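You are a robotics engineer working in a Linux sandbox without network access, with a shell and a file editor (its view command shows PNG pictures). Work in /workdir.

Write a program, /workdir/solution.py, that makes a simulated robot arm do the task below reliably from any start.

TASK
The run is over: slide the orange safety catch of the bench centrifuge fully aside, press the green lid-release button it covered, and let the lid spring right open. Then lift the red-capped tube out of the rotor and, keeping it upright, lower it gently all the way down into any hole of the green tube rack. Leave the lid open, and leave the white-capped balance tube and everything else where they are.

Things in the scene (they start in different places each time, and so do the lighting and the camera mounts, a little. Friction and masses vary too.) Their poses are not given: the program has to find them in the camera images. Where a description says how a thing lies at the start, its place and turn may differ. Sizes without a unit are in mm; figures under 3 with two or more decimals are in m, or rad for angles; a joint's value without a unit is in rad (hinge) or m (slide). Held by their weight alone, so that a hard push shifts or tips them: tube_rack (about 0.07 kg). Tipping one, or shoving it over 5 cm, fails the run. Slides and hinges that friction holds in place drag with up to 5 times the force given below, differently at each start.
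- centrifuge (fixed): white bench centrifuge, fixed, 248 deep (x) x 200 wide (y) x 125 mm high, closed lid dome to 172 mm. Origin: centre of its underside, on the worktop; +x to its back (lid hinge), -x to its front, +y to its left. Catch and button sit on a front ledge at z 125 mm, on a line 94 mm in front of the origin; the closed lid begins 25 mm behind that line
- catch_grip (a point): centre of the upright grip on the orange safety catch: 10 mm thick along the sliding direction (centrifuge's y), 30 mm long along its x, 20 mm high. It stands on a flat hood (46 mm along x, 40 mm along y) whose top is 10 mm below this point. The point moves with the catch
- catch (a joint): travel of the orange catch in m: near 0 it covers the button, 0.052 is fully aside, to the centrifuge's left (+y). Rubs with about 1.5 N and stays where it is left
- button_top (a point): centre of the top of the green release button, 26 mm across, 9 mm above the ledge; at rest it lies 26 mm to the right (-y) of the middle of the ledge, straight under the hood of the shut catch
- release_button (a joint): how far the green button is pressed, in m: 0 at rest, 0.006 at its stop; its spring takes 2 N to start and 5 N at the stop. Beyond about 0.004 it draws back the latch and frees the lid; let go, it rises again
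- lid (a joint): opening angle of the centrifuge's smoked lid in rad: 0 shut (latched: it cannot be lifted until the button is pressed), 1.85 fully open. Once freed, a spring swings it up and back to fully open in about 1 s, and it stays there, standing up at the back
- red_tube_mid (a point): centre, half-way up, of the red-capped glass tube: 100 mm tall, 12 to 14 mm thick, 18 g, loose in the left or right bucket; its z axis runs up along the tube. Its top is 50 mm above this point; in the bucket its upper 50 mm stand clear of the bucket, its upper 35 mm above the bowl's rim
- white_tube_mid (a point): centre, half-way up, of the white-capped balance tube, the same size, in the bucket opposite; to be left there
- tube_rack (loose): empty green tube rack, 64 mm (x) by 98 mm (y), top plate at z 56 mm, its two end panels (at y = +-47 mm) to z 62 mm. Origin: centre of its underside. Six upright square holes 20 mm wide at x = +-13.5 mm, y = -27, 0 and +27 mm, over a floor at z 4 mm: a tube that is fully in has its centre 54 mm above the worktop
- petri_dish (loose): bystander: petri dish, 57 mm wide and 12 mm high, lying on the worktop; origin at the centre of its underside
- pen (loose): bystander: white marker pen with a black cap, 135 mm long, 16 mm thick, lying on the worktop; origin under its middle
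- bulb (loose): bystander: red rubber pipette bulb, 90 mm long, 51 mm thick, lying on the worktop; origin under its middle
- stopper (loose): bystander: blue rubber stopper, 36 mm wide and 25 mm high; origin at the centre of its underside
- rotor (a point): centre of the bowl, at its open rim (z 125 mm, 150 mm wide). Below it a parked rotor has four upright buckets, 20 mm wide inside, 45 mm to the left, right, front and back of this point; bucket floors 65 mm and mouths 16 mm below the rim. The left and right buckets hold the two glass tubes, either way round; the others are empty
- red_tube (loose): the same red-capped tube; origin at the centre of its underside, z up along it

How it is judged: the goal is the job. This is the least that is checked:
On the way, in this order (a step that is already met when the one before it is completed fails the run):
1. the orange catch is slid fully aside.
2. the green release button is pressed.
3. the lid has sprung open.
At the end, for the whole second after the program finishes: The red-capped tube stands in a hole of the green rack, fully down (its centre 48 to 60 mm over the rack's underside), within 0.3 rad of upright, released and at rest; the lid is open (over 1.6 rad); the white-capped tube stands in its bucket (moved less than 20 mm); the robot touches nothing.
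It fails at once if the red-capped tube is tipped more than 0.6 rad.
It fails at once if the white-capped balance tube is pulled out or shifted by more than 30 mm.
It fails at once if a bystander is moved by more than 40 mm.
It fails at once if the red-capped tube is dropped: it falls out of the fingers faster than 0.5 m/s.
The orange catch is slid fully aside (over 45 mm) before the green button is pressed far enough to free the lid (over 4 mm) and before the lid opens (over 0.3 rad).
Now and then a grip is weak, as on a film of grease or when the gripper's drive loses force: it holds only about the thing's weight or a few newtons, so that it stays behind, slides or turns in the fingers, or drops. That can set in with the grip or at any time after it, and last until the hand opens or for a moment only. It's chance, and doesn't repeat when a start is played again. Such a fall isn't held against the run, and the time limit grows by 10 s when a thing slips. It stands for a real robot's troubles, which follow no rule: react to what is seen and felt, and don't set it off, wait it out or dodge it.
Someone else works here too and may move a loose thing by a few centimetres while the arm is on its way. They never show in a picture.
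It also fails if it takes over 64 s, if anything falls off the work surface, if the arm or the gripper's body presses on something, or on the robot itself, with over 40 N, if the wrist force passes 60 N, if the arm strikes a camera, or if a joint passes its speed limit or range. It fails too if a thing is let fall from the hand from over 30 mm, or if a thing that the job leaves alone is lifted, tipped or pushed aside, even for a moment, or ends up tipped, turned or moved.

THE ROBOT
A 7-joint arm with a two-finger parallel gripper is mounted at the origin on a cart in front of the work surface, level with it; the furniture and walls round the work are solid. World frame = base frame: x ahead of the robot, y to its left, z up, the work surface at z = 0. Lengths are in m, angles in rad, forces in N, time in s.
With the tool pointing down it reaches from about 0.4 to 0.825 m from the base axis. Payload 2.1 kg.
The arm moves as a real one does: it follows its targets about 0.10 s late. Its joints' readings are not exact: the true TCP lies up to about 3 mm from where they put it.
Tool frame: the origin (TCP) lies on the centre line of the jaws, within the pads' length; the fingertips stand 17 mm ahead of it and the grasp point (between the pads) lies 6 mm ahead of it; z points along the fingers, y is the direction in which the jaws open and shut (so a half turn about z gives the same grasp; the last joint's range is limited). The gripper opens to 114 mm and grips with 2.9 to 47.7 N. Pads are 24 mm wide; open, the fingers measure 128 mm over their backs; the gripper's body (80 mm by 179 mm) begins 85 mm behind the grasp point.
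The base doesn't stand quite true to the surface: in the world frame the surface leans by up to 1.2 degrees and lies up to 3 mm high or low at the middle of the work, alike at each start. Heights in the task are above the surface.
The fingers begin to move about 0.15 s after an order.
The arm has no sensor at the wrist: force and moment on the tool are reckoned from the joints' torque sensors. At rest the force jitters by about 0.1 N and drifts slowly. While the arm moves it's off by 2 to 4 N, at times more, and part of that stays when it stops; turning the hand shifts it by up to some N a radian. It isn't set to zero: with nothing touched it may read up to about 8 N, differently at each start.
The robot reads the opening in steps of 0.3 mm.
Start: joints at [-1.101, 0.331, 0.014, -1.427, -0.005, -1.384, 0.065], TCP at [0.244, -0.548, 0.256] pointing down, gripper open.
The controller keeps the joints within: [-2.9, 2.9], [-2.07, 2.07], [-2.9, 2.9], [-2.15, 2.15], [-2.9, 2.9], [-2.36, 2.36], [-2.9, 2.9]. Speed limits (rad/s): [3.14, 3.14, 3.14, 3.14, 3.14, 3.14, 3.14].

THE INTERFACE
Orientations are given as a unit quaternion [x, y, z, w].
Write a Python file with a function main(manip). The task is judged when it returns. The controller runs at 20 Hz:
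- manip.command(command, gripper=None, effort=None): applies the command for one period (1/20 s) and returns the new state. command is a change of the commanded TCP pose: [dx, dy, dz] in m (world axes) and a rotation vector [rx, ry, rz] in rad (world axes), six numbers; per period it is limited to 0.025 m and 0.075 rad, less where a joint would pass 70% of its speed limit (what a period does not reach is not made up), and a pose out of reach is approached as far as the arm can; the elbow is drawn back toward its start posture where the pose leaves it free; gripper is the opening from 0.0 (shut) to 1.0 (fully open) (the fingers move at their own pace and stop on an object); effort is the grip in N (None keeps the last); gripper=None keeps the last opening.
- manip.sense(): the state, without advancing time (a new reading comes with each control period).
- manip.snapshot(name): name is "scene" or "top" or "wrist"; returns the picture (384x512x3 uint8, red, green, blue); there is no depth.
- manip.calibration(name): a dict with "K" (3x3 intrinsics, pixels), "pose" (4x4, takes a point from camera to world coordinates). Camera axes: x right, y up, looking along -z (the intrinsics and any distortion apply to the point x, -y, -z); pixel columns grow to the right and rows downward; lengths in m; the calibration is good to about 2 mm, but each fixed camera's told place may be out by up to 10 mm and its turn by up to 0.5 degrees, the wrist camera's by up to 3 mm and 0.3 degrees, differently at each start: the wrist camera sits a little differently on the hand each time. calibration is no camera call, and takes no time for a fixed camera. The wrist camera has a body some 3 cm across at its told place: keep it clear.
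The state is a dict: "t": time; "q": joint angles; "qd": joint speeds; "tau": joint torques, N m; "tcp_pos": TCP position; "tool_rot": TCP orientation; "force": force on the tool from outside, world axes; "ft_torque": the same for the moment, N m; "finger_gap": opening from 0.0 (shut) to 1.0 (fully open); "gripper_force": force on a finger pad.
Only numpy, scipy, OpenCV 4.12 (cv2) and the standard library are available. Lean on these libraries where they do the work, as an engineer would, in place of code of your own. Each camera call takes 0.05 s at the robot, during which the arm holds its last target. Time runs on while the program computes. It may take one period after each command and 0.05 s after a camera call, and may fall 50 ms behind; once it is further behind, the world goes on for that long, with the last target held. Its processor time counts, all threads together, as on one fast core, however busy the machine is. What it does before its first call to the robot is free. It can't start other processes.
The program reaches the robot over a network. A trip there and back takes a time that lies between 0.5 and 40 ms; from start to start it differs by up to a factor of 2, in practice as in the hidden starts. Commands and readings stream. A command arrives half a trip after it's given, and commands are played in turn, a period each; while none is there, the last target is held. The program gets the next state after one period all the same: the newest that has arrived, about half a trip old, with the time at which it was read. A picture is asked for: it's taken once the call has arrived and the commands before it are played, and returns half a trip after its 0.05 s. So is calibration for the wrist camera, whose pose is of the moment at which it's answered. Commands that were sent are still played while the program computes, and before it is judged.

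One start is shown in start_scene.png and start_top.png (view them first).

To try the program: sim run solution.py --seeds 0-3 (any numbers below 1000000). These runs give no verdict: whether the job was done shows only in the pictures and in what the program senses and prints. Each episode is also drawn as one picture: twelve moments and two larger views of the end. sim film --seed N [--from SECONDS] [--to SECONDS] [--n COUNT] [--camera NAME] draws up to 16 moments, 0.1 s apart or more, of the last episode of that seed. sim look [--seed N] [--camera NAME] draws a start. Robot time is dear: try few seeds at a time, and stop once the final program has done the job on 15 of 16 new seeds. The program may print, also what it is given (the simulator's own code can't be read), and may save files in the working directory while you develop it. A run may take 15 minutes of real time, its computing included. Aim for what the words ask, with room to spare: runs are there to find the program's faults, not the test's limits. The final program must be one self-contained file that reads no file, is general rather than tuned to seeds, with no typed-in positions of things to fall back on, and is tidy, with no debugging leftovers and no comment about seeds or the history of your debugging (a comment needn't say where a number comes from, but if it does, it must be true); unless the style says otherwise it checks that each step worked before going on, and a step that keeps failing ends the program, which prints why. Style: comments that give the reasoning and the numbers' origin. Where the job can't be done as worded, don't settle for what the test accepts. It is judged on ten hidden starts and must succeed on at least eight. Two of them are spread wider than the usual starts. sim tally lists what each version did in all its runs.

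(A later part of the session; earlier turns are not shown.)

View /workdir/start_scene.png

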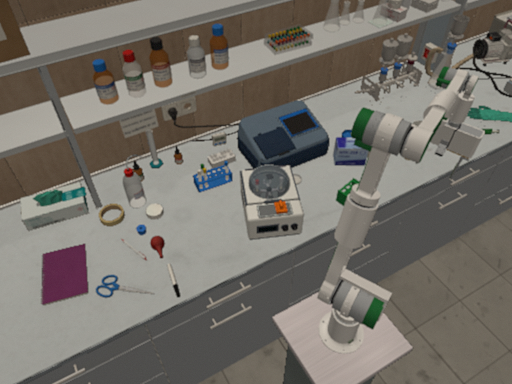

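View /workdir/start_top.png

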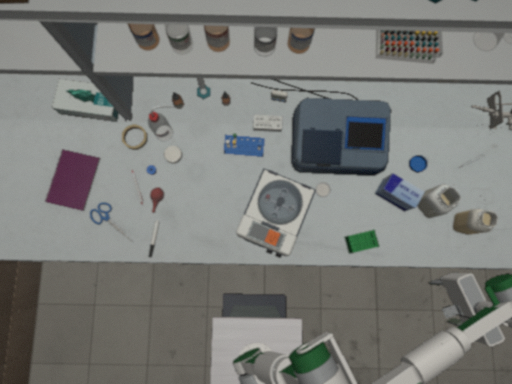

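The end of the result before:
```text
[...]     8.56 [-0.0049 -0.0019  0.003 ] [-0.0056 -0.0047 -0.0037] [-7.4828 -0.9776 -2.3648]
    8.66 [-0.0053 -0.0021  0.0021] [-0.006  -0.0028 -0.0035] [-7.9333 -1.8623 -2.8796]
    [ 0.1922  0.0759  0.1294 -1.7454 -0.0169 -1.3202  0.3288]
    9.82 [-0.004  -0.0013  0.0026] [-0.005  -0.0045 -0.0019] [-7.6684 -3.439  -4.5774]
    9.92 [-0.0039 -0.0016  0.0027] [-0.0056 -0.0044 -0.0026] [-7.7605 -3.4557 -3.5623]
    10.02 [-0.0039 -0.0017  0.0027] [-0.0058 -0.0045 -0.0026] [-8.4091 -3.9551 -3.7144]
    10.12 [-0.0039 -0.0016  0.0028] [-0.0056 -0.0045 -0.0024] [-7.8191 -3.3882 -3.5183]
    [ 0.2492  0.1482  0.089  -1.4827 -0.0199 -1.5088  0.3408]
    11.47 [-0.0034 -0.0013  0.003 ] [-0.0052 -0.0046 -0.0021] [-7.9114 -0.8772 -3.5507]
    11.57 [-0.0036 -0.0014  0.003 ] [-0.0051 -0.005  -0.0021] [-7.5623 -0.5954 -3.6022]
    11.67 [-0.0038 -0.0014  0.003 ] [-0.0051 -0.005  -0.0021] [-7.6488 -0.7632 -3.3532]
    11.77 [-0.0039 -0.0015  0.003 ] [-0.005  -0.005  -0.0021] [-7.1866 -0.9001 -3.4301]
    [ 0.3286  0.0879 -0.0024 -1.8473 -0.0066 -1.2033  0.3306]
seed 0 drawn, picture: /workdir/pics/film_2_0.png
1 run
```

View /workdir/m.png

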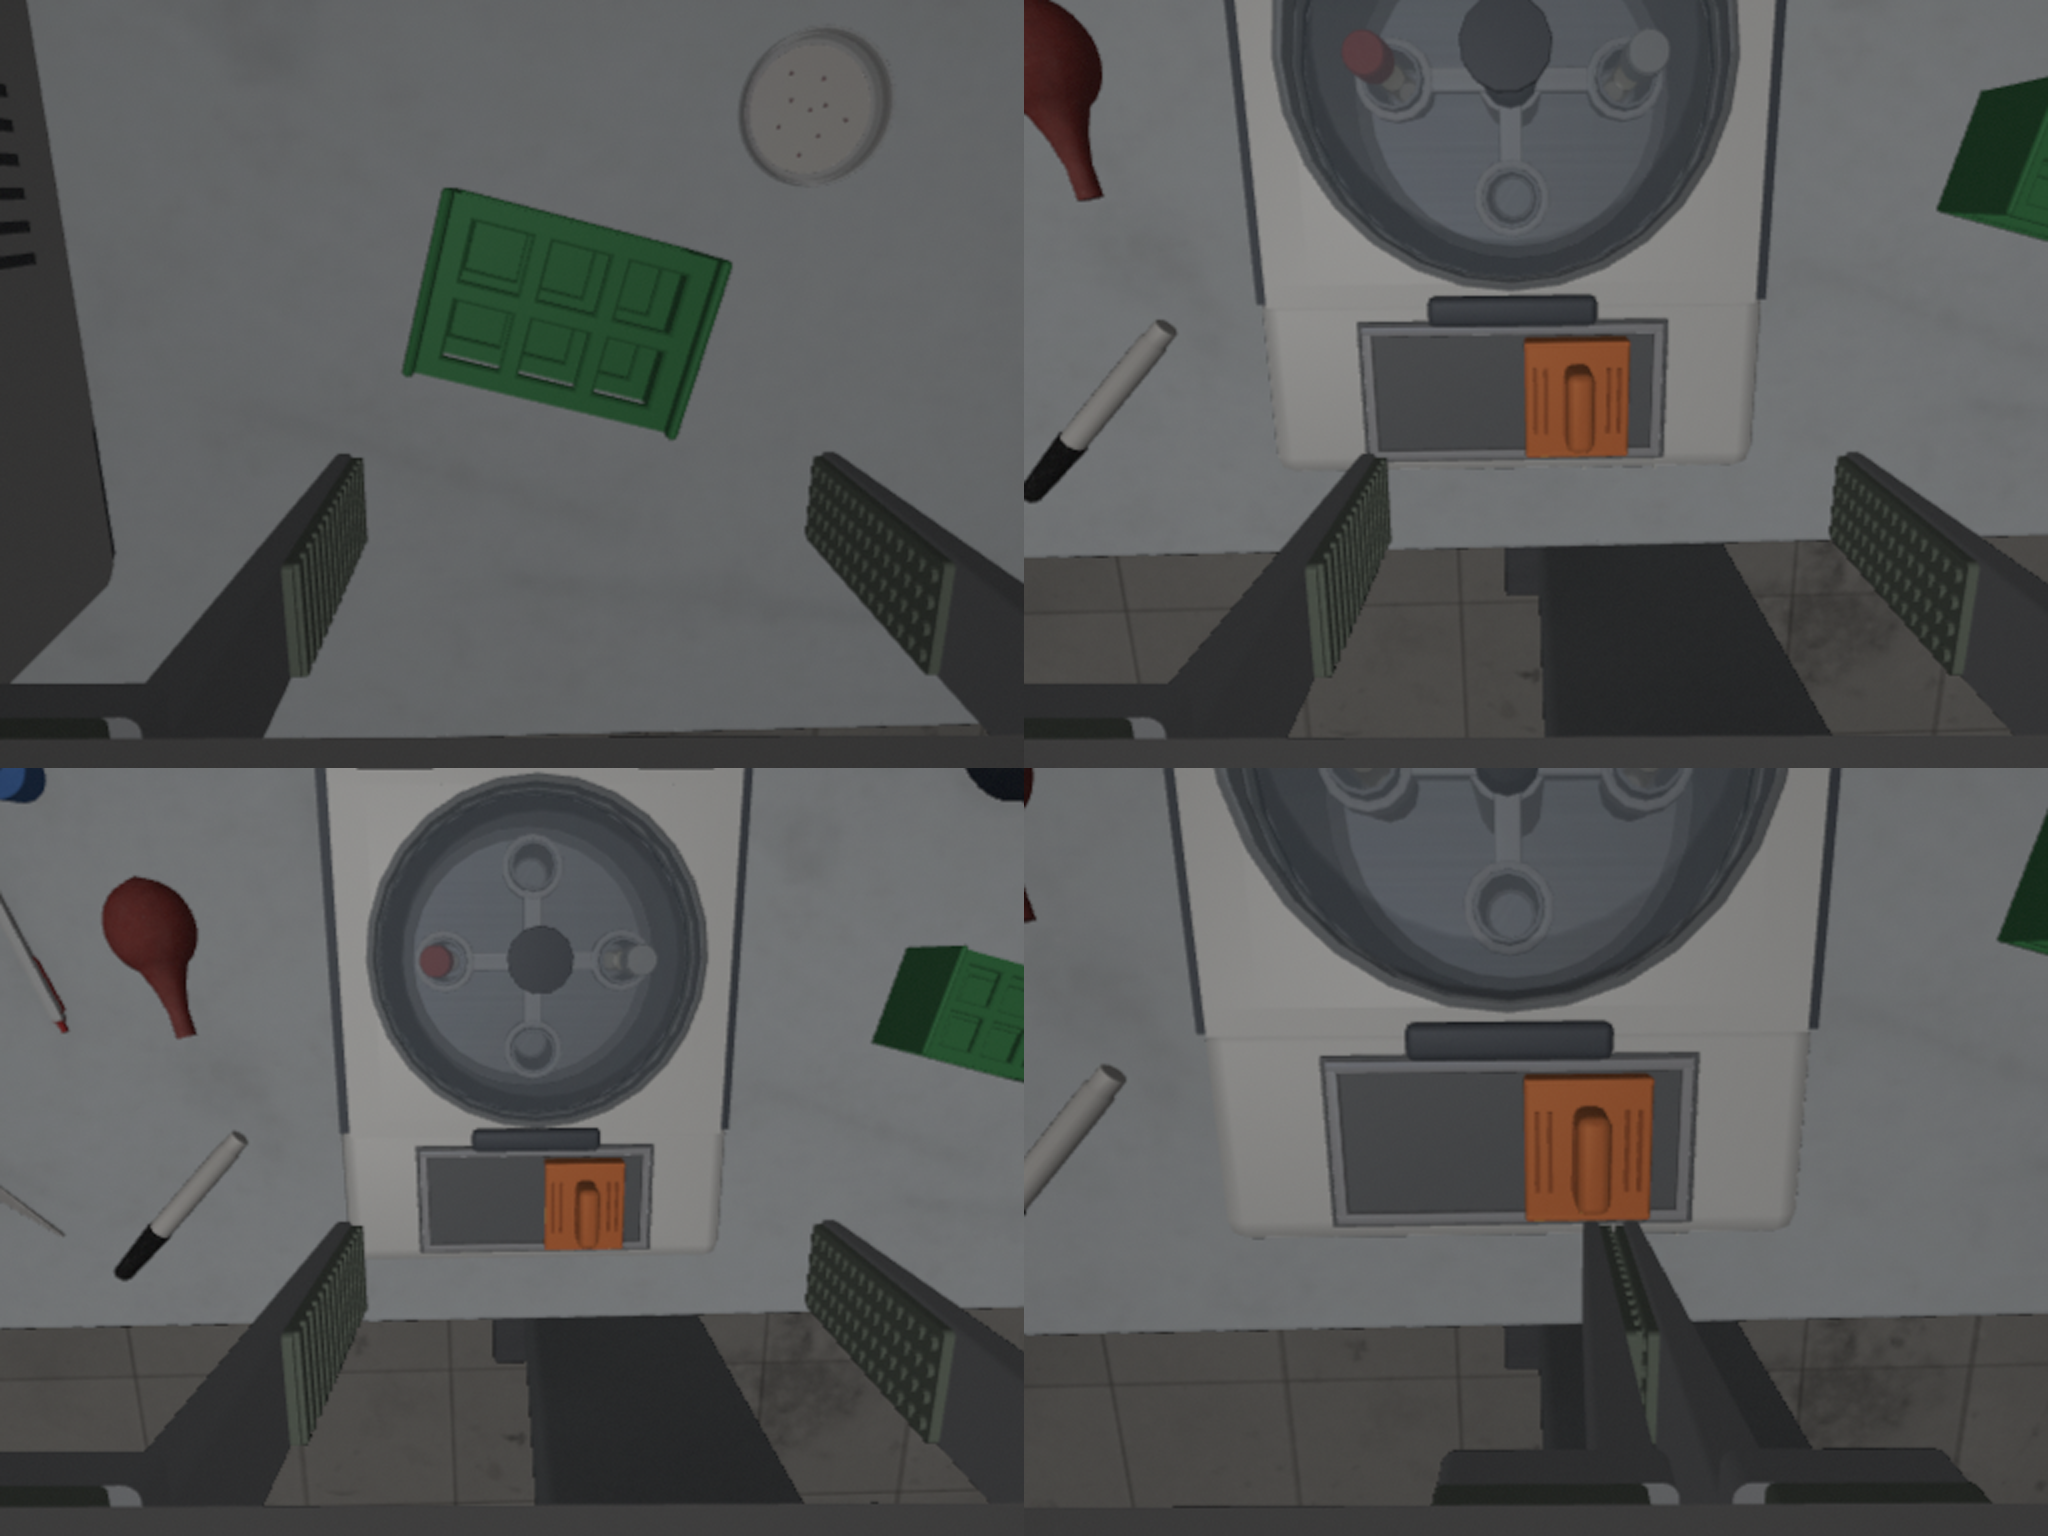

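```bash
cd /workdir; cat > a1.py <<'E'
import numpy as np, cv2, pickle, itertools,time
from scipy.spatial.transform import Rotation as R
from scipy.optimize import least_squares
np.set_printoptions(precision=4,suppress=True,linewidth=150)
L=pickle.load(open('d/p1.pkl','rb'))
for n,im,c,s in L:
    if n=='wrist':
        T=np.eye(4);T[:3,:3]=R.from_quat(s['tool_rot']).as_matrix();T[:3,3]=s['tcp_pos']
        X=np.linalg.inv(T)@c['pose'];print(X[:3,3],R.from_matrix(X[:3,:3]).as_rotvec())
def proj(c,P):
    q=(P-c['pose'][:3,3])@c['pose'][:3,:3]*[1,-1,-1]; q=q@c['K'].T; return q[:,:2]/q[:,2:]
A=np.linspace(0,2*np.pi,72,endpoint=False);D=np.c_[np.cos(A),np.sin(A)].T
def sup(im,lo,hi):
    m=cv2.inRange(cv2.cvtColor(im,cv2.COLOR_RGB2HSV),lo,hi)
    n,l,st,ce=cv2.connectedComponentsWithStats(m);i=1+np.argmax(st[1:,4]);p=np.argwhere(l==i)[:,::-1]
    print(np.percentile(cv2.cvtColor(im,cv2.COLOR_RGB2HSV)[l==i],[2,50,98],axis=0).ravel())
    return (p@D).max(0)
box=lambda *a:np.array(list(itertools.product(*a)))
def fit(idx,M,lo,hi,x0):
    S=[sup(L[i][1],lo,hi) for i in idx]
    f=lambda x:np.concatenate([(proj(L[i][2],R.from_euler('z',x[3]).apply(M)+x[:3])@D).max(0)-s for i,s in zip(idx,S)])
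    t=time.time();r=least_squares(f,x0,loss='soft_l1',x_scale=[.001,.001,.001,.02]);print(idx,r.x,r.fun.std(),time.time()-t)
H=box((-.023,.023),(-.02,.02),(0,-.012))
for idx in [[3],[4],[5],[3,4,5]]: fit(idx,H,(4,130,40),(22,255,255),[.47,.11,.14,0])
M=box((-.032,.032),(-.049,.049),(0,.062))
for idx in [[1],[2],[1,2],[0],[6],[0,6]]: fit(idx,M,(50,90,20),(80,255,255),[.55,-.14,0,-.1])
E
python3 a1.py;  python3 - <<'E'
import cv2,numpy as np
a=cv2.imread('/workdir/d/p1_7.png')[90:290,130:330];b=cv2.imread('/workdir/d/p1_1.png')[100:300,160:360]
cv2.imwrite('/workdir/m.png',cv2.resize(np.hstack([a,b]),None,fx=4,fy=4,interpolation=cv2.INTER_CUBIC))
E
```

View /workdir/m.png

```text
[ 0.0718 -0.0172 -0.163 ] [2.0907 2.0923 0.2555]
[ 0.0718 -0.0172 -0.163 ] [2.0907 2.0923 0.2555]
[ 0.0718 -0.0172 -0.163 ] [2.0907 2.0923 0.2555]
[ 0.0718 -0.0172 -0.163 ] [2.0907 2.0923 0.2555]
[ 0.0719 -0.0172 -0.163 ] [2.0907 2.0923 0.2555]
[ 10.   152.36  65.    11.   173.   136.    11.   177.   143.  ]
[3] [0.4678 0.113  0.1321 0.0075] 0.2970815023013612 0.022402524948120117
[  9.38 141.    65.    10.   174.   134.    11.   178.   142.  ]
[4] [ 0.464   0.1114  0.1221 -0.0095] 0.39060852376628735 0.0032300949096679688
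[ 10. 153.  63.  10. 173. 132.  11. 178. 139.]
[5] [0.4684 0.1131 0.135  0.0041] 0.2842450524687005 0.0038123130798339844
[ 10.   152.36  65.    11.   173.   136.    11.   177.   143.  ]
[  9.38 141.    65.    10.   174.   134.    11.   178.   142.  ]
[ 10. 153.  63.  10. 173. 132.  11. 178. 139.]
[3, 4, 5] [0.468  0.113  0.1334 0.0042] 0.6261856655929646 0.004772186279296875
[ 66. 119.  47.  66. 129.  73.  68. 137.  78.]
[1] [ 0.5537 -0.1477 -0.0095 -0.249 ] 0.33202418682753426 0.004110813140869141
[ 66. 120.  45.  67. 129.  75.  68. 137.  81.]
[2] [ 0.5541 -0.1476 -0.0078 -0.2473] 0.37625111945758033 0.004071474075317383
[ 66. 119.  47.  66. 129.  73.  68. 137.  78.]
[ 66. 120.  45.  67. 129.  75.  68. 137.  81.]
[1, 2] [ 0.554  -0.1476 -0.0082 -0.248 ] 0.4051702848481766 0.005263090133666992
[ 64.    96.    37.96  67.   136.    76.    69.04 160.04  93.  ]
[0] [ 0.0751 -0.1493  0.1086  0.4922] 4.043701376145272 0.011595487594604492
[ 63.  92.  54.  65. 107.  60.  68. 136.  94.]
[6] [ 0.0622  0.047   0.5144 -1.8971] 3.991143984130852 0.005642890930175781
[ 64.    96.    37.96  67.   136.    76.    69.04 160.04  93.  ]
[ 63.  92.  54.  65. 107.  60.  68. 136.  94.]
[0, 6] [ 0.1336 -0.0969  0.3403  0.4163] 12.539138849594917 0.012288093566894531
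```

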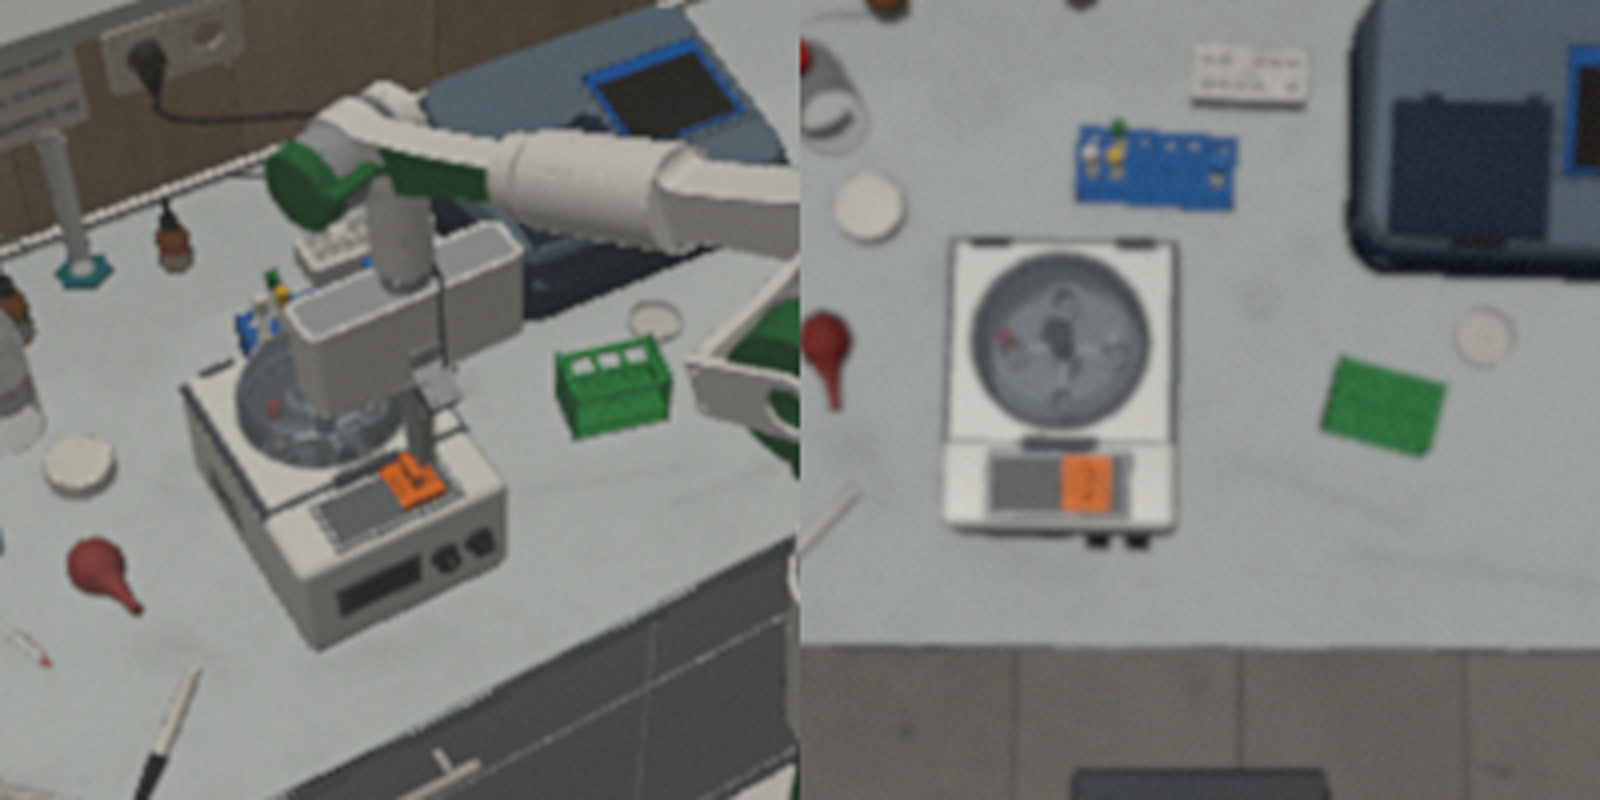

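```bash
cd /workdir; cat > v1.py <<'E'
import itertools
import cv2
import numpy as np
from scipy.optimize import least_squares
from scipy.spatial.transform import Rotation as R
np.set_printoptions(precision=4,suppress=True,linewidth=150)
DT=.05
UP=np.array([0,0,1.])
def box(*a): return np.array(list(itertools.product(*a)))
def cyl(r,z0,z1):
    a=np.linspace(0,2*np.pi,32,endpoint=False)
    return np.vstack([np.c_[r*np.cos(a),r*np.sin(a),np.full(32,z)] for z in (z0,z1)])
def turn(y): return R.from_euler('z',y)
def down(y,lean=0): return R.from_euler('ZYX',[y,-lean,np.pi])
ORANGE=(4,24,120,40);GREEN=(48,82,80,18);RED=(-10,6,120,25)
A=np.linspace(0,2*np.pi,72,endpoint=False);D=np.c_[np.cos(A),np.sin(A)].T
class View:
    def __init__(s,m,n):
        s.im=m.snapshot(n);c=m.calibration(n);s.K=c['K'];s.o=c['pose'][:3,3];s.A=c['pose'][:3,:3]*[1,-1,-1];s.hsv=cv2.cvtColor(s.im,cv2.COLOR_RGB2HSV)
    def proj(s,P):
        q=(P-s.o)@s.A@s.K.T;return q[...,:2]/q[...,2:]
    def at(s,uv,z):
        d=s.A@np.linalg.solve(s.K,[*uv,1]);return s.o+d*(z-s.o[2])/d[2]
    def blobs(s,c,z):
        h=s.hsv.astype(int);m=((h[...,0]-c[0])%180<=c[1]-c[0])&(h[...,1]>=c[2])&(h[...,2]>=c[3])
        cs,_=cv2.findContours(m.astype(np.uint8),cv2.RETR_EXTERNAL,cv2.CHAIN_APPROX_NONE)
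        return [(s.at(k[:,0].mean(0),z),k[:,0]) for k in sorted(cs,key=cv2.contourArea,reverse=True) if cv2.contourArea(k)>30]
def fit(views,c,M,g,yaw,ztop):
    S=[(next(k for p,k in v.blobs(c,ztop) if np.linalg.norm((p-g)[:2])<.08)@D).max(0) for v in views]
    def f(x): return np.concatenate([(v.proj(turn(x[3]).apply(M)+x[:3])@D).max(0)+x[4]-s for v,s in zip(views,S)]+[[.1*(x[3]-yaw),(x[2]-g[2])*(1e4 if len(views)==1 else 10)]])
    r=least_squares(f,[*g,yaw,0],loss='soft_l1',x_scale=[.001,.001,.001,.02,1]);print('fit',r.x,r.fun.std());return r.x[:3],r.x[3]
class Arm:
    def __init__(s,m):
        s.m=m;s.s=m.sense();s.p=s.s['tcp_pos'].copy();s.r=R.from_quat(s.s['tool_rot'])
    def step(s,dp=np.zeros(3),dr=np.zeros(3),**k):
        s.s=s.m.command(np.r_[dp,dr],**k);s.p=s.p+dp;s.r=R.from_rotvec(dr)*s.r;return s.s
    def wait(s,T): return [s.step() for i in range(round(T/DT))]
    def sync(s):
        L=s.wait(.5)[-4:];s.p=np.mean([x['tcp_pos'] for x in L],0);s.r=R.from_quat([x['tool_rot'] for x in L]).mean()
    def move(s,p,r=None,v=.25):
        dp=p-s.p;dr=np.zeros(3) if r is None else (r*s.r.inv()).as_rotvec();d=np.linalg.norm(dp)
        n=int(max(d/v,np.linalg.norm(dr)/.6,2.4*d**.5,.25)/DT)+1;u=np.linspace(0,1,n+1)
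        for k in np.diff(u**3*(10-15*u+6*u*u)): s.step(dp*k,dr*k)
    def look(s): s.wait(.25);return View(s.m,'wrist')
    def push(s,d,dist,v,lim):
        f0=np.mean([x['force'] for x in s.wait(.4)[-4:]],0);p0=s.p.copy()
        for i in range(int(dist/v/DT)):
            x=s.step(d*v*DT);f=-(x['force']-f0)@d
            if i%3==0 or f>lim/2:print('   ',round(x['t'],2),round((s.p-p0)@d,4),round((x['tcp_pos']-p0)@d,4),round(f,1))
            if f>lim:break
        for x in s.wait(.3): print('   w',round((x['tcp_pos']-p0)@d,4),round(-(x['force']-f0)@d,1))
def main(m):
    a=Arm(m);top=View(m,'top');ok=lambda p:.33<p[0]<.8 and abs(p[1])<.55
    c=next(p for p,k in top.blobs(ORANGE,.14) if ok(p));g=next(p for p,k in top.blobs(GREEN,.04) if ok(p))
    ys=np.arange(-1.2,1.2,.02)
    def sc(y):
        o=c+turn(y).apply([.119,.026,-.01]);f=lambda r:top.hsv[...,2][tuple(np.round(top.proj(o+cyl(r,0,0))).astype(int).T[::-1])].mean()
        return f(.092)-f(.076)
    yaw=max(ys,key=sc);print(c,g,yaw)
    a.step(gripper=0.,effort=20)
    a.move(c+turn(yaw).apply([-.04,-.06,.09]),down(yaw),.3);a.sync();v1=a.look()
    a.move(c+turn(yaw).apply([-.035,.02,.06]));v2=a.look()
    H=box((-.023,.023),(-.02,.02),(0,-.012))
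    c,yaw=fit([v1,v2],ORANGE,H,c,yaw,.14);L=lambda *p:c+turn(yaw).apply(p)
    a.move(L(0,-.022,.055),down(yaw));a.move(L(0,-.022,.025));a.look()
    a.push(turn(yaw).apply([0,1,0]),.068,.02,16);a.look()
    a.move(a.p-turn(yaw).apply([0,.008,0]));a.move(L(-.035,.02,.06));v=a.look()
    c2,_=fit([v],ORANGE,H,L(0,.052,0),yaw,.14);print('travel',turn(-yaw).apply(c2-c))
    b,_=fit([v],GREEN,cyl(.013,0,-.006),L(0,0,-.005),yaw,.134);print('btn',turn(-yaw).apply(b-c))
    a.move(b+UP*.05,down(yaw,.14));a.move(b+UP*.026);a.look()
    a.push(-UP,.022,.012,9)
    for i in range(4):a.look();m.snapshot('scene');m.calibration('scene')
    a.move(a.p+UP*.06);a.look()
    a.move(L(.07,-.03,.09),down(yaw));v1=a.look();View(m,'top');View(m,'scene')
    a.move(L(.07,.05,.09));v2=a.look()
    t=next(p for p,k in v2.blobs(RED,.155) if np.linalg.norm((p-L(.119,.026,0))[:2])<.065);t[2]=c[2]+.02
    t,_=fit([v1,v2],RED,cyl(.0075,0,-.015),t,yaw,.155);print('tube',turn(-yaw).apply(t-c))
    a.step(gripper=.3);a.move(t+UP*.035);a.look();a.move(t-UP*.012,v=.06);a.look();View(m,'scene')
    a.step(gripper=0.,effort=15);a.wait(.6);a.look();print(a.s)
    a.move(a.p+UP*.03,v=.05);a.look()
    a.move(a.p+UP*.09,v=.08);a.look();print(a.s)
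    a.move(np.r_[g[:2],a.p[2]]+turn(yaw).apply([-.04,0,0]));v1=a.look();View(m,'scene')
    a.move(np.r_[g[:2],.19]+turn(yaw).apply([-.04,-.05,0]));v2=a.look()
    k=next(k for p,k in v2.blobs(GREEN,.05) if np.linalg.norm(p-g)<.08)
    (x,y),(w,h),an=cv2.minAreaRect(np.float32([v2.at(u,.056)[:2] for u in k[::3]]));ry=np.radians(an+(90 if w>h else 0));ry=(ry+np.pi/2)%np.pi-np.pi/2
    M=box((-.032,.032),(-.049,.049),(0,.062))
    g,ry=fit([v1,v2],GREEN,M,np.array([x,y,0]),ry,.05)
    h=g+turn(ry).apply([-.0135,0,0])
    a.move(h+UP*(.088+.075));v=a.look();fit([v],GREEN,M,g,ry,.05);View(m,'scene')
    a.move(h+UP*(.088+.062));a.look()
    a.push(-UP,.062,.025,4);a.look()
    a.step(gripper=.35);a.wait(.6);a.move(a.p+UP*.08);a.look()
E
cat > rec.txt <<'E'

_main=main
def main(m):
    import pickle,time
    class W:
        V=[];S=[]
        def command(s,c,**k):
            r=m.command(c,**k);s.S.append((np.array(c),r));return r
        def sense(s):return m.sense()
        def snapshot(s,n):
            s.im=m.snapshot(n);return s.im
        def calibration(s,n):
            c=m.calibration(n)
            if getattr(s,'im',None) is not None: s.V.append((n,s.im,c,m.sense()));s.im=None
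            return c
    w=W()
    try:_main(w)
    finally:
        f='d/r%d.pkl'%(abs(m.calibration('top')['pose'][0,3])*1e9%1e5);print('saved',f,'t',m.sense()['t'])
        pickle.dump((w.V,w.S),open(f,'wb'))
E
cat > show.py <<'E'
import pickle,sys,cv2,numpy as np
V,S=pickle.load(open(sys.argv[1],'rb'));cols=int(sys.argv[2]);sc=float(sys.argv[3]);idx=[int(i) for i in sys.argv[4:]] or range(len(V))
ims=[]
for i in idx:
    im=cv2.resize(cv2.convertScaleAbs(V[i][1][...,::-1],alpha=1.4),None,fx=sc,fy=sc,interpolation=cv2.INTER_CUBIC);cv2.putText(im,'%d t=%.1f'%(i,V[i][3]['t']),(5,20),0,.6,(0,255,255),2);ims.append(im)
while len(ims)%cols: ims.append(np.zeros_like(ims[0]))
cv2.imwrite('m.png',np.vstack([np.hstack(ims[i:i+cols]) for i in range(0,len(ims),cols)]))
E
cat v1.py rec.txt > dev.py; sim run dev.py --seeds 1; python3 show.py $(ls -t d/r*.pkl|head -1) 6 .66
```

View /workdir/m.png

```text
seed 1: ran (35.53 s)
  peaks (forces smoothed over 0.04 s; joint_speed as a share of its limit): {'wrist_N': 19.24, 'joint_speed': 0.25}
  printed:
    [0.456  0.1188 0.14  ] [ 0.5176 -0.2361  0.04  ] -0.27999999999999914
    fit [ 0.4632  0.1114  0.1421 -0.2522 -1.6242] 0.5723189501664433
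        6.02 0.001 -0.0003 0.1
        6.17 0.004 0.0019 1.4
        6.32 0.007 0.0055 0.4
        6.47 0.01 0.0068 1.0
        6.62 0.013 0.0069 0.9
        6.77 0.016 0.0077 5.3
        6.92 0.019 0.0137 4.4
        7.07 0.022 0.0187 6.7
        7.22 0.025 0.0227 6.0
        7.37 0.028 0.0262 6.5
        7.52 0.031 0.0295 5.6
        7.67 0.034 0.0327 5.5
        7.82 0.037 0.0356 5.5
        7.97 0.04 0.0386 6.6
        8.12 0.043 0.0416 5.6
        8.27 0.046 0.0446 5.2
        8.42 0.049 0.0475 5.2
        8.57 0.052 0.0504 5.8
        8.72 0.055 0.0534 5.5
        8.87 0.058 0.0553 6.8
        8.92 0.059 0.0553 8.0
        8.97 0.06 0.0554 8.8
        9.02 0.061 0.0554 9.8
        9.07 0.062 0.0555 10.4
        9.12 0.063 0.0555 12.0
        9.17 0.064 0.0556 13.0
        9.22 0.065 0.0556 13.4
        9.27 0.066 0.0557 13.8
        9.32 0.067 0.0557 14.2
        9.37 0.068 0.0558 15.4
       w 0.0558 16.1
       w 0.0558 16.5
       w 0.0558 16.4
       w 0.0558 16.3
       w 0.0558 15.9
       w 0.0558 16.0
    fit [ 0.4753  0.1575  0.1421 -0.2524 -1.3519] 0.3152614107319045
    travel [ 0.0001  0.0476 -0.    ]
    fit [ 0.4624  0.1071  0.1371 -0.2271 -1.3189] 0.31469783070464113
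    btn [ 0.0003 -0.0044 -0.005 ]
        12.88 0.0006 0.0003 -0.1
        13.03 0.0024 0.0009 0.2
        13.18 0.0042 0.0027 -0.8
        13.33 0.006 0.0047 -0.5
        13.48 0.0078 0.0066 0.3
        13.63 0.0096 0.0085 -1.0
        13.78 0.0114 0.0102 -1.0
        13.93 0.0132 0.0116 -0.5
        14.08 0.015 0.0134 2.5
        14.23 0.0168 0.0153 3.0
        14.33 0.018 0.0165 5.3
        14.38 0.0186 0.0166 7.5
        14.43 0.0192 0.0167 9.7
       w 0.0167 11.7
       w 0.0167 12.2
       w 0.0167 12.2
       w 0.0167 12.1
       w 0.0167 12.1
       w 0.0167 12.1
    fit [ 0.5736  0.0591  0.1644 -0.2677 -2.0581] 1.2383314690235403
    tube [ 0.1199 -0.0232  0.0223]
    {'t': 22.3333, 'q': array([ 0.1996,  0.3588, -0.0419, -1.6333,  0.0161, -1.1511,  0.4054]), 'qd': array([-0.0077, -0.0038,  0.0099, -0.0041, -0.0035,  0.0002,  0.0027]), 'tau': array([ -2.4684, -24.3981,  -1.2905,   5.8923,  -0.538 ,  -0.4475,   0.3528]), 'tcp_pos': array([0.5735, 0.0592, 0.1517]), 'tool_rot': array([ 0.9921, -0.1255, -0.0006,  0.0002]), 'force': array([3.5587, 1.7135, 0.4191]), 'ft_torque': array([ 0.034 , -0.1683,  0.2617]), 'gripper_force': 14.955592900514603, 'finger_gap': 0.10579531442663379}
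    {'t': 24.7, 'q': array([ 0.1789,  0.2805, -0.0154, -1.4573,  0.0043, -1.4043,  0.415 ]), 'qd': array([-0.0051, -0.0003,  0.0057,  0.0002, -0.0023, -0.001 ,  0.0022]), 'tau': array([ -3.7695, -25.6976,  -2.2717,  13.2052,  -1.2626,  -0.661 ,   0.3336]), 'tcp_pos': array([0.5736, 0.0592, 0.2722]), 'tool_rot': array([ 0.9921, -0.1255, -0.0002,  0.0001]), 'force': array([ 2.7829,  3.6336, -3.0746]), 'ft_torque': array([0.2393, 0.1017, 0.3616]), 'gripper_force': 14.955639839172363, 'finger_gap': 0.10579531442663379}
    fit [ 0.5291 -0.2472  0.0018 -0.3543 -2.6785] 0.5776653799554795
    fit [ 0.5299 -0.2475  0.0018 -0.3537 -3.1514] 0.6761474011320278
        29.57 0.0013 0.0008 0.5
        29.73 0.005 0.0024 0.4
        29.88 0.0088 0.0056 -0.2
        30.02 0.0125 0.0098 1.2
        30.07 0.0138 0.0111 2.2
        30.18 0.0163 0.0138 1.0
        30.32 0.02 0.0177 0.0
        30.48 0.0238 0.0215 0.3
        30.62 0.0275 0.0253 -0.0
        30.77 0.0313 0.029 0.5
        30.93 0.035 0.0328 0.2
        31.07 0.0388 0.0365 -0.1
        31.23 0.0425 0.0403 0.9
        31.38 0.0463 0.044 0.8
        31.52 0.05 0.0478 0.2
        31.68 0.0538 0.0515 0.1
        31.82 0.0575 0.0553 1.1
        31.98 0.0613 0.059 1.2
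       w 0.0603 0.8
       w 0.0609 2.7
       w 0.0609 2.1
       w 0.0609 2.1
       w 0.0609 2.2
       w 0.0609 2.4
    saved d/r33742.pkl t 34.2333
seed 1 drawn, picture: /workdir/pics/film_3_1.png
1 run
```

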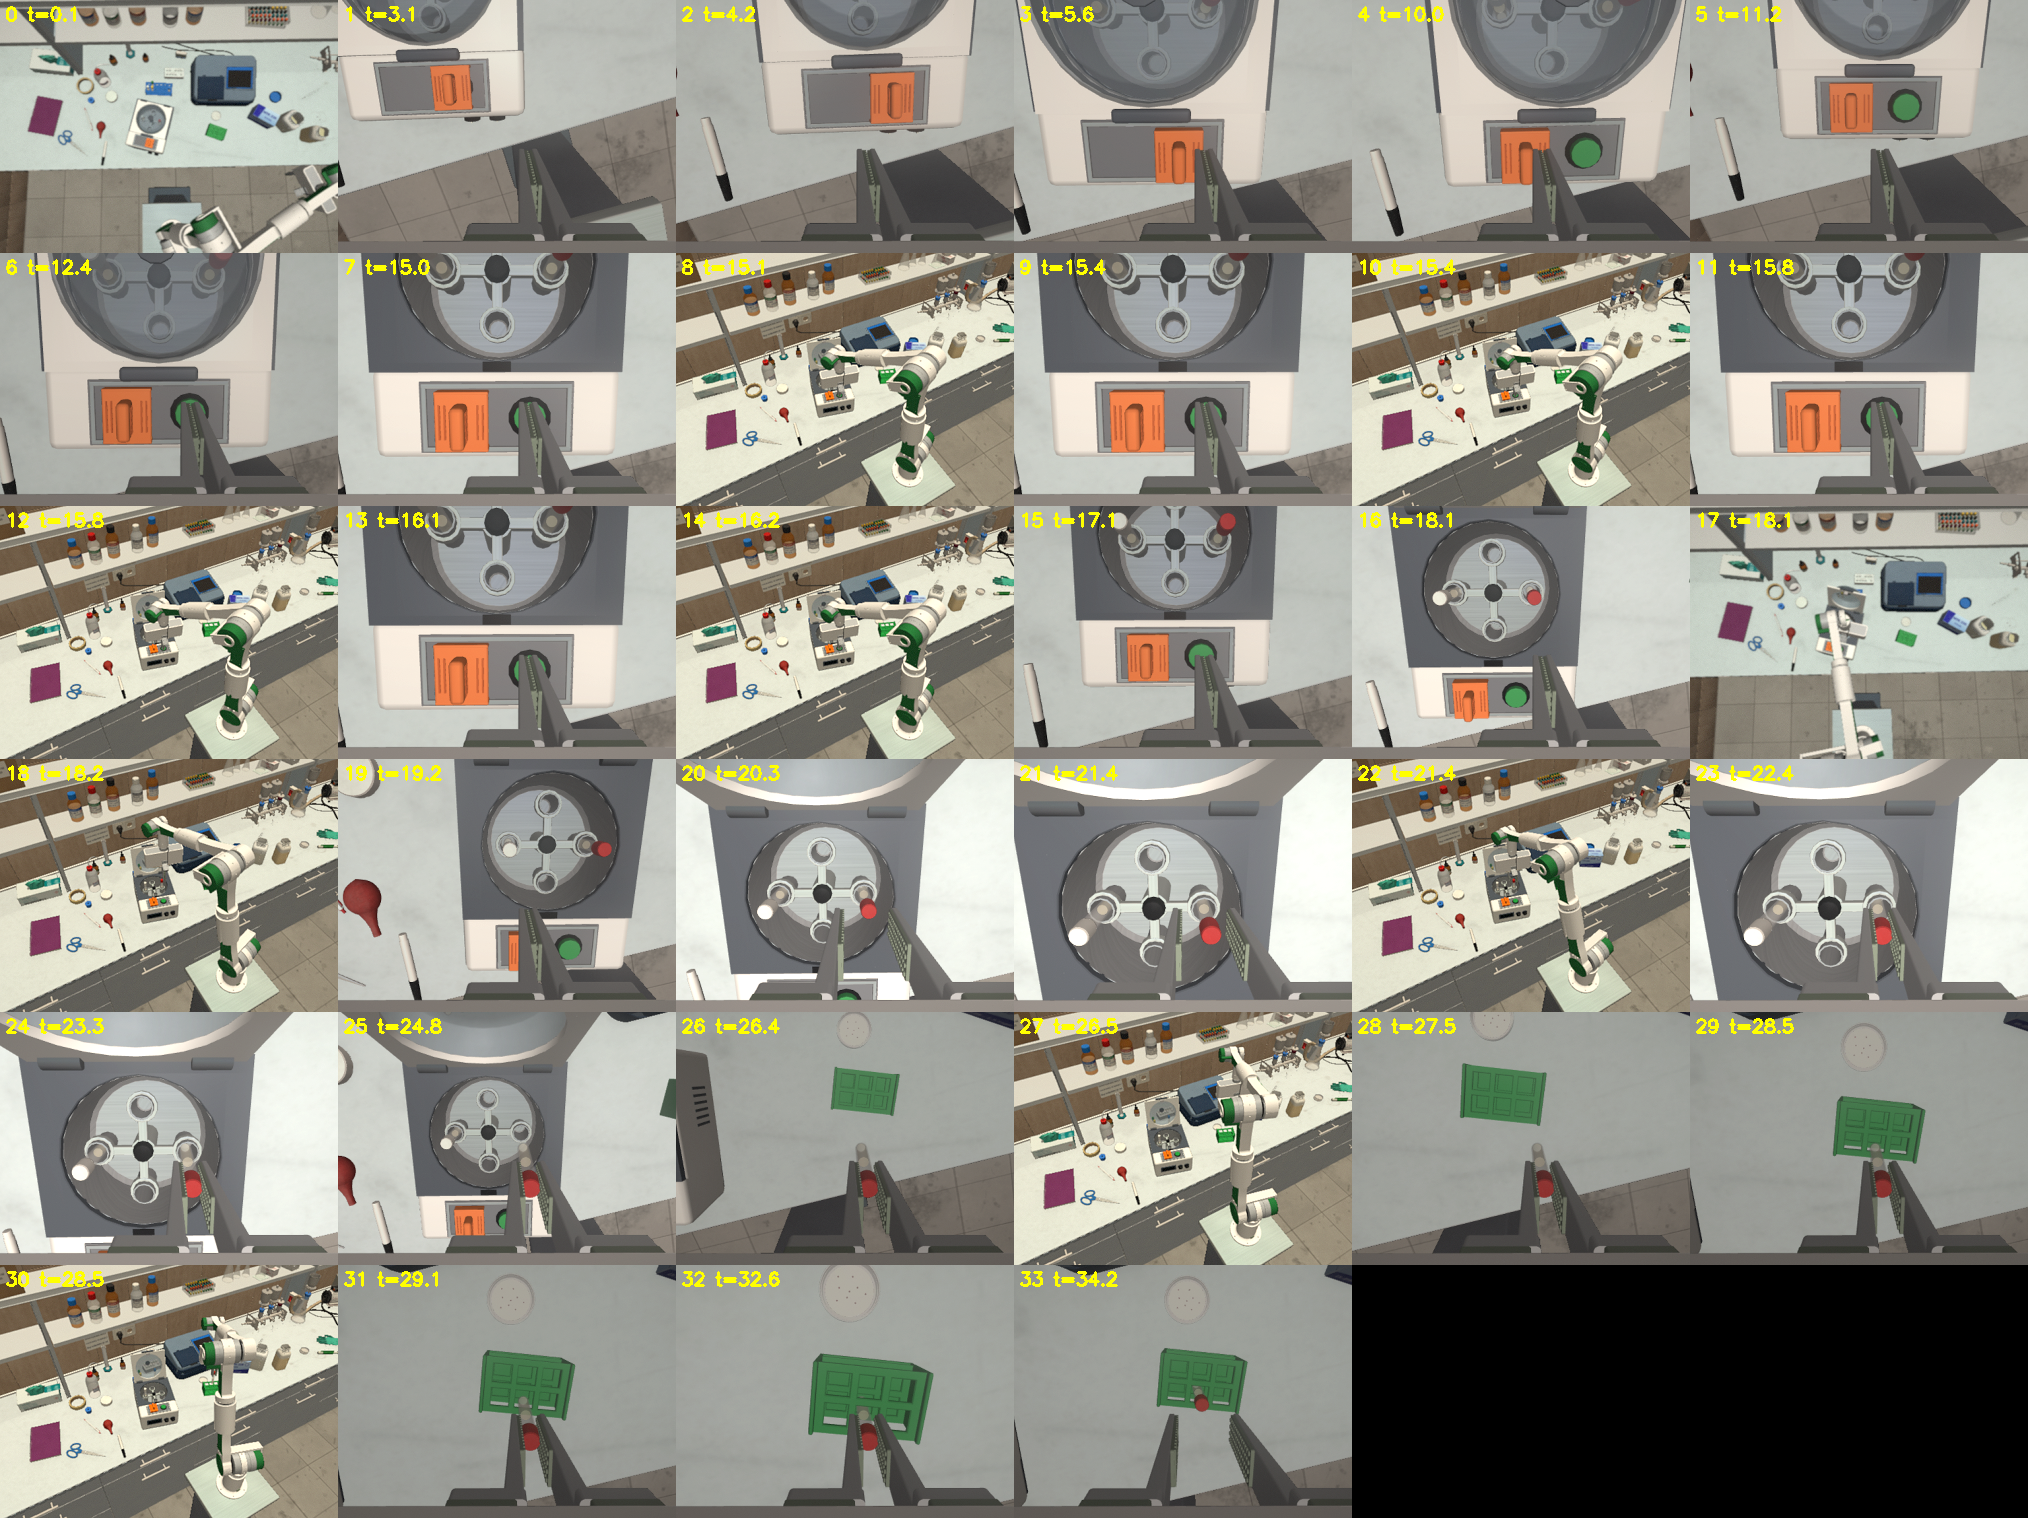

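```bash
cd /workdir; cat > a2.py <<'E'
from v1 import *
import pickle
V,S=pickle.load(open('d/r33742.pkl','rb'))
class M_:
    def __init__(s,i):s.i=i
    def snapshot(s,n):return V[s.i][1]
    def calibration(s,n):return V[s.i][2]
ims=[]
print(V[1][2])
for i,(x0,y0) in [(28,(165,70)),(28,(220,170)),(29,(205,125)),(33,(205,115)),(23,(220,170)),(5,(190,100))]:
    v=View(M_(i),'');im=cv2.resize(cv2.convertScaleAbs(v.im[y0:y0+160,x0:x0+160,::-1],alpha=1.5),None,fx=4,fy=4,interpolation=cv2.INTER_CUBIC)
    P=np.vstack([box((-.032,.032),(-.049,.049),(0,.062)),box((-.0235,-.0035,.0035,.0235),(-.037,-.017,-.01,.01,.017,.037),(.056,))])
    for u in v.proj(turn(-.3543).apply(P)+[.5291,-.2472,.0018]): cv2.circle(im,tuple(np.round((u-[x0,y0]+.5)*4-.5).astype(int)),2,(0,255,255),-1)
    ims.append(im)
cv2.imwrite('m.png',np.vstack([np.hstack(ims[:3]),np.hstack(ims[3:])]))
E
python3 a2.py
```

View /workdir/m.png

View /workdir/pics/film_3_1.png

```text
{'K': array([[368.9022,   0.    , 257.8173],
       [  0.    , 368.9022, 193.2314],
       [  0.    ,   0.    ,   1.    ]]), 'pose': array([[-0.2791,  0.9325,  0.2291,  0.4661],
       [-0.9602, -0.2725, -0.0606,  0.0506],
       [ 0.0059, -0.2369,  0.9715,  0.3967],
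       [ 0.    ,  0.    ,  0.    ,  1.    ]])}
```

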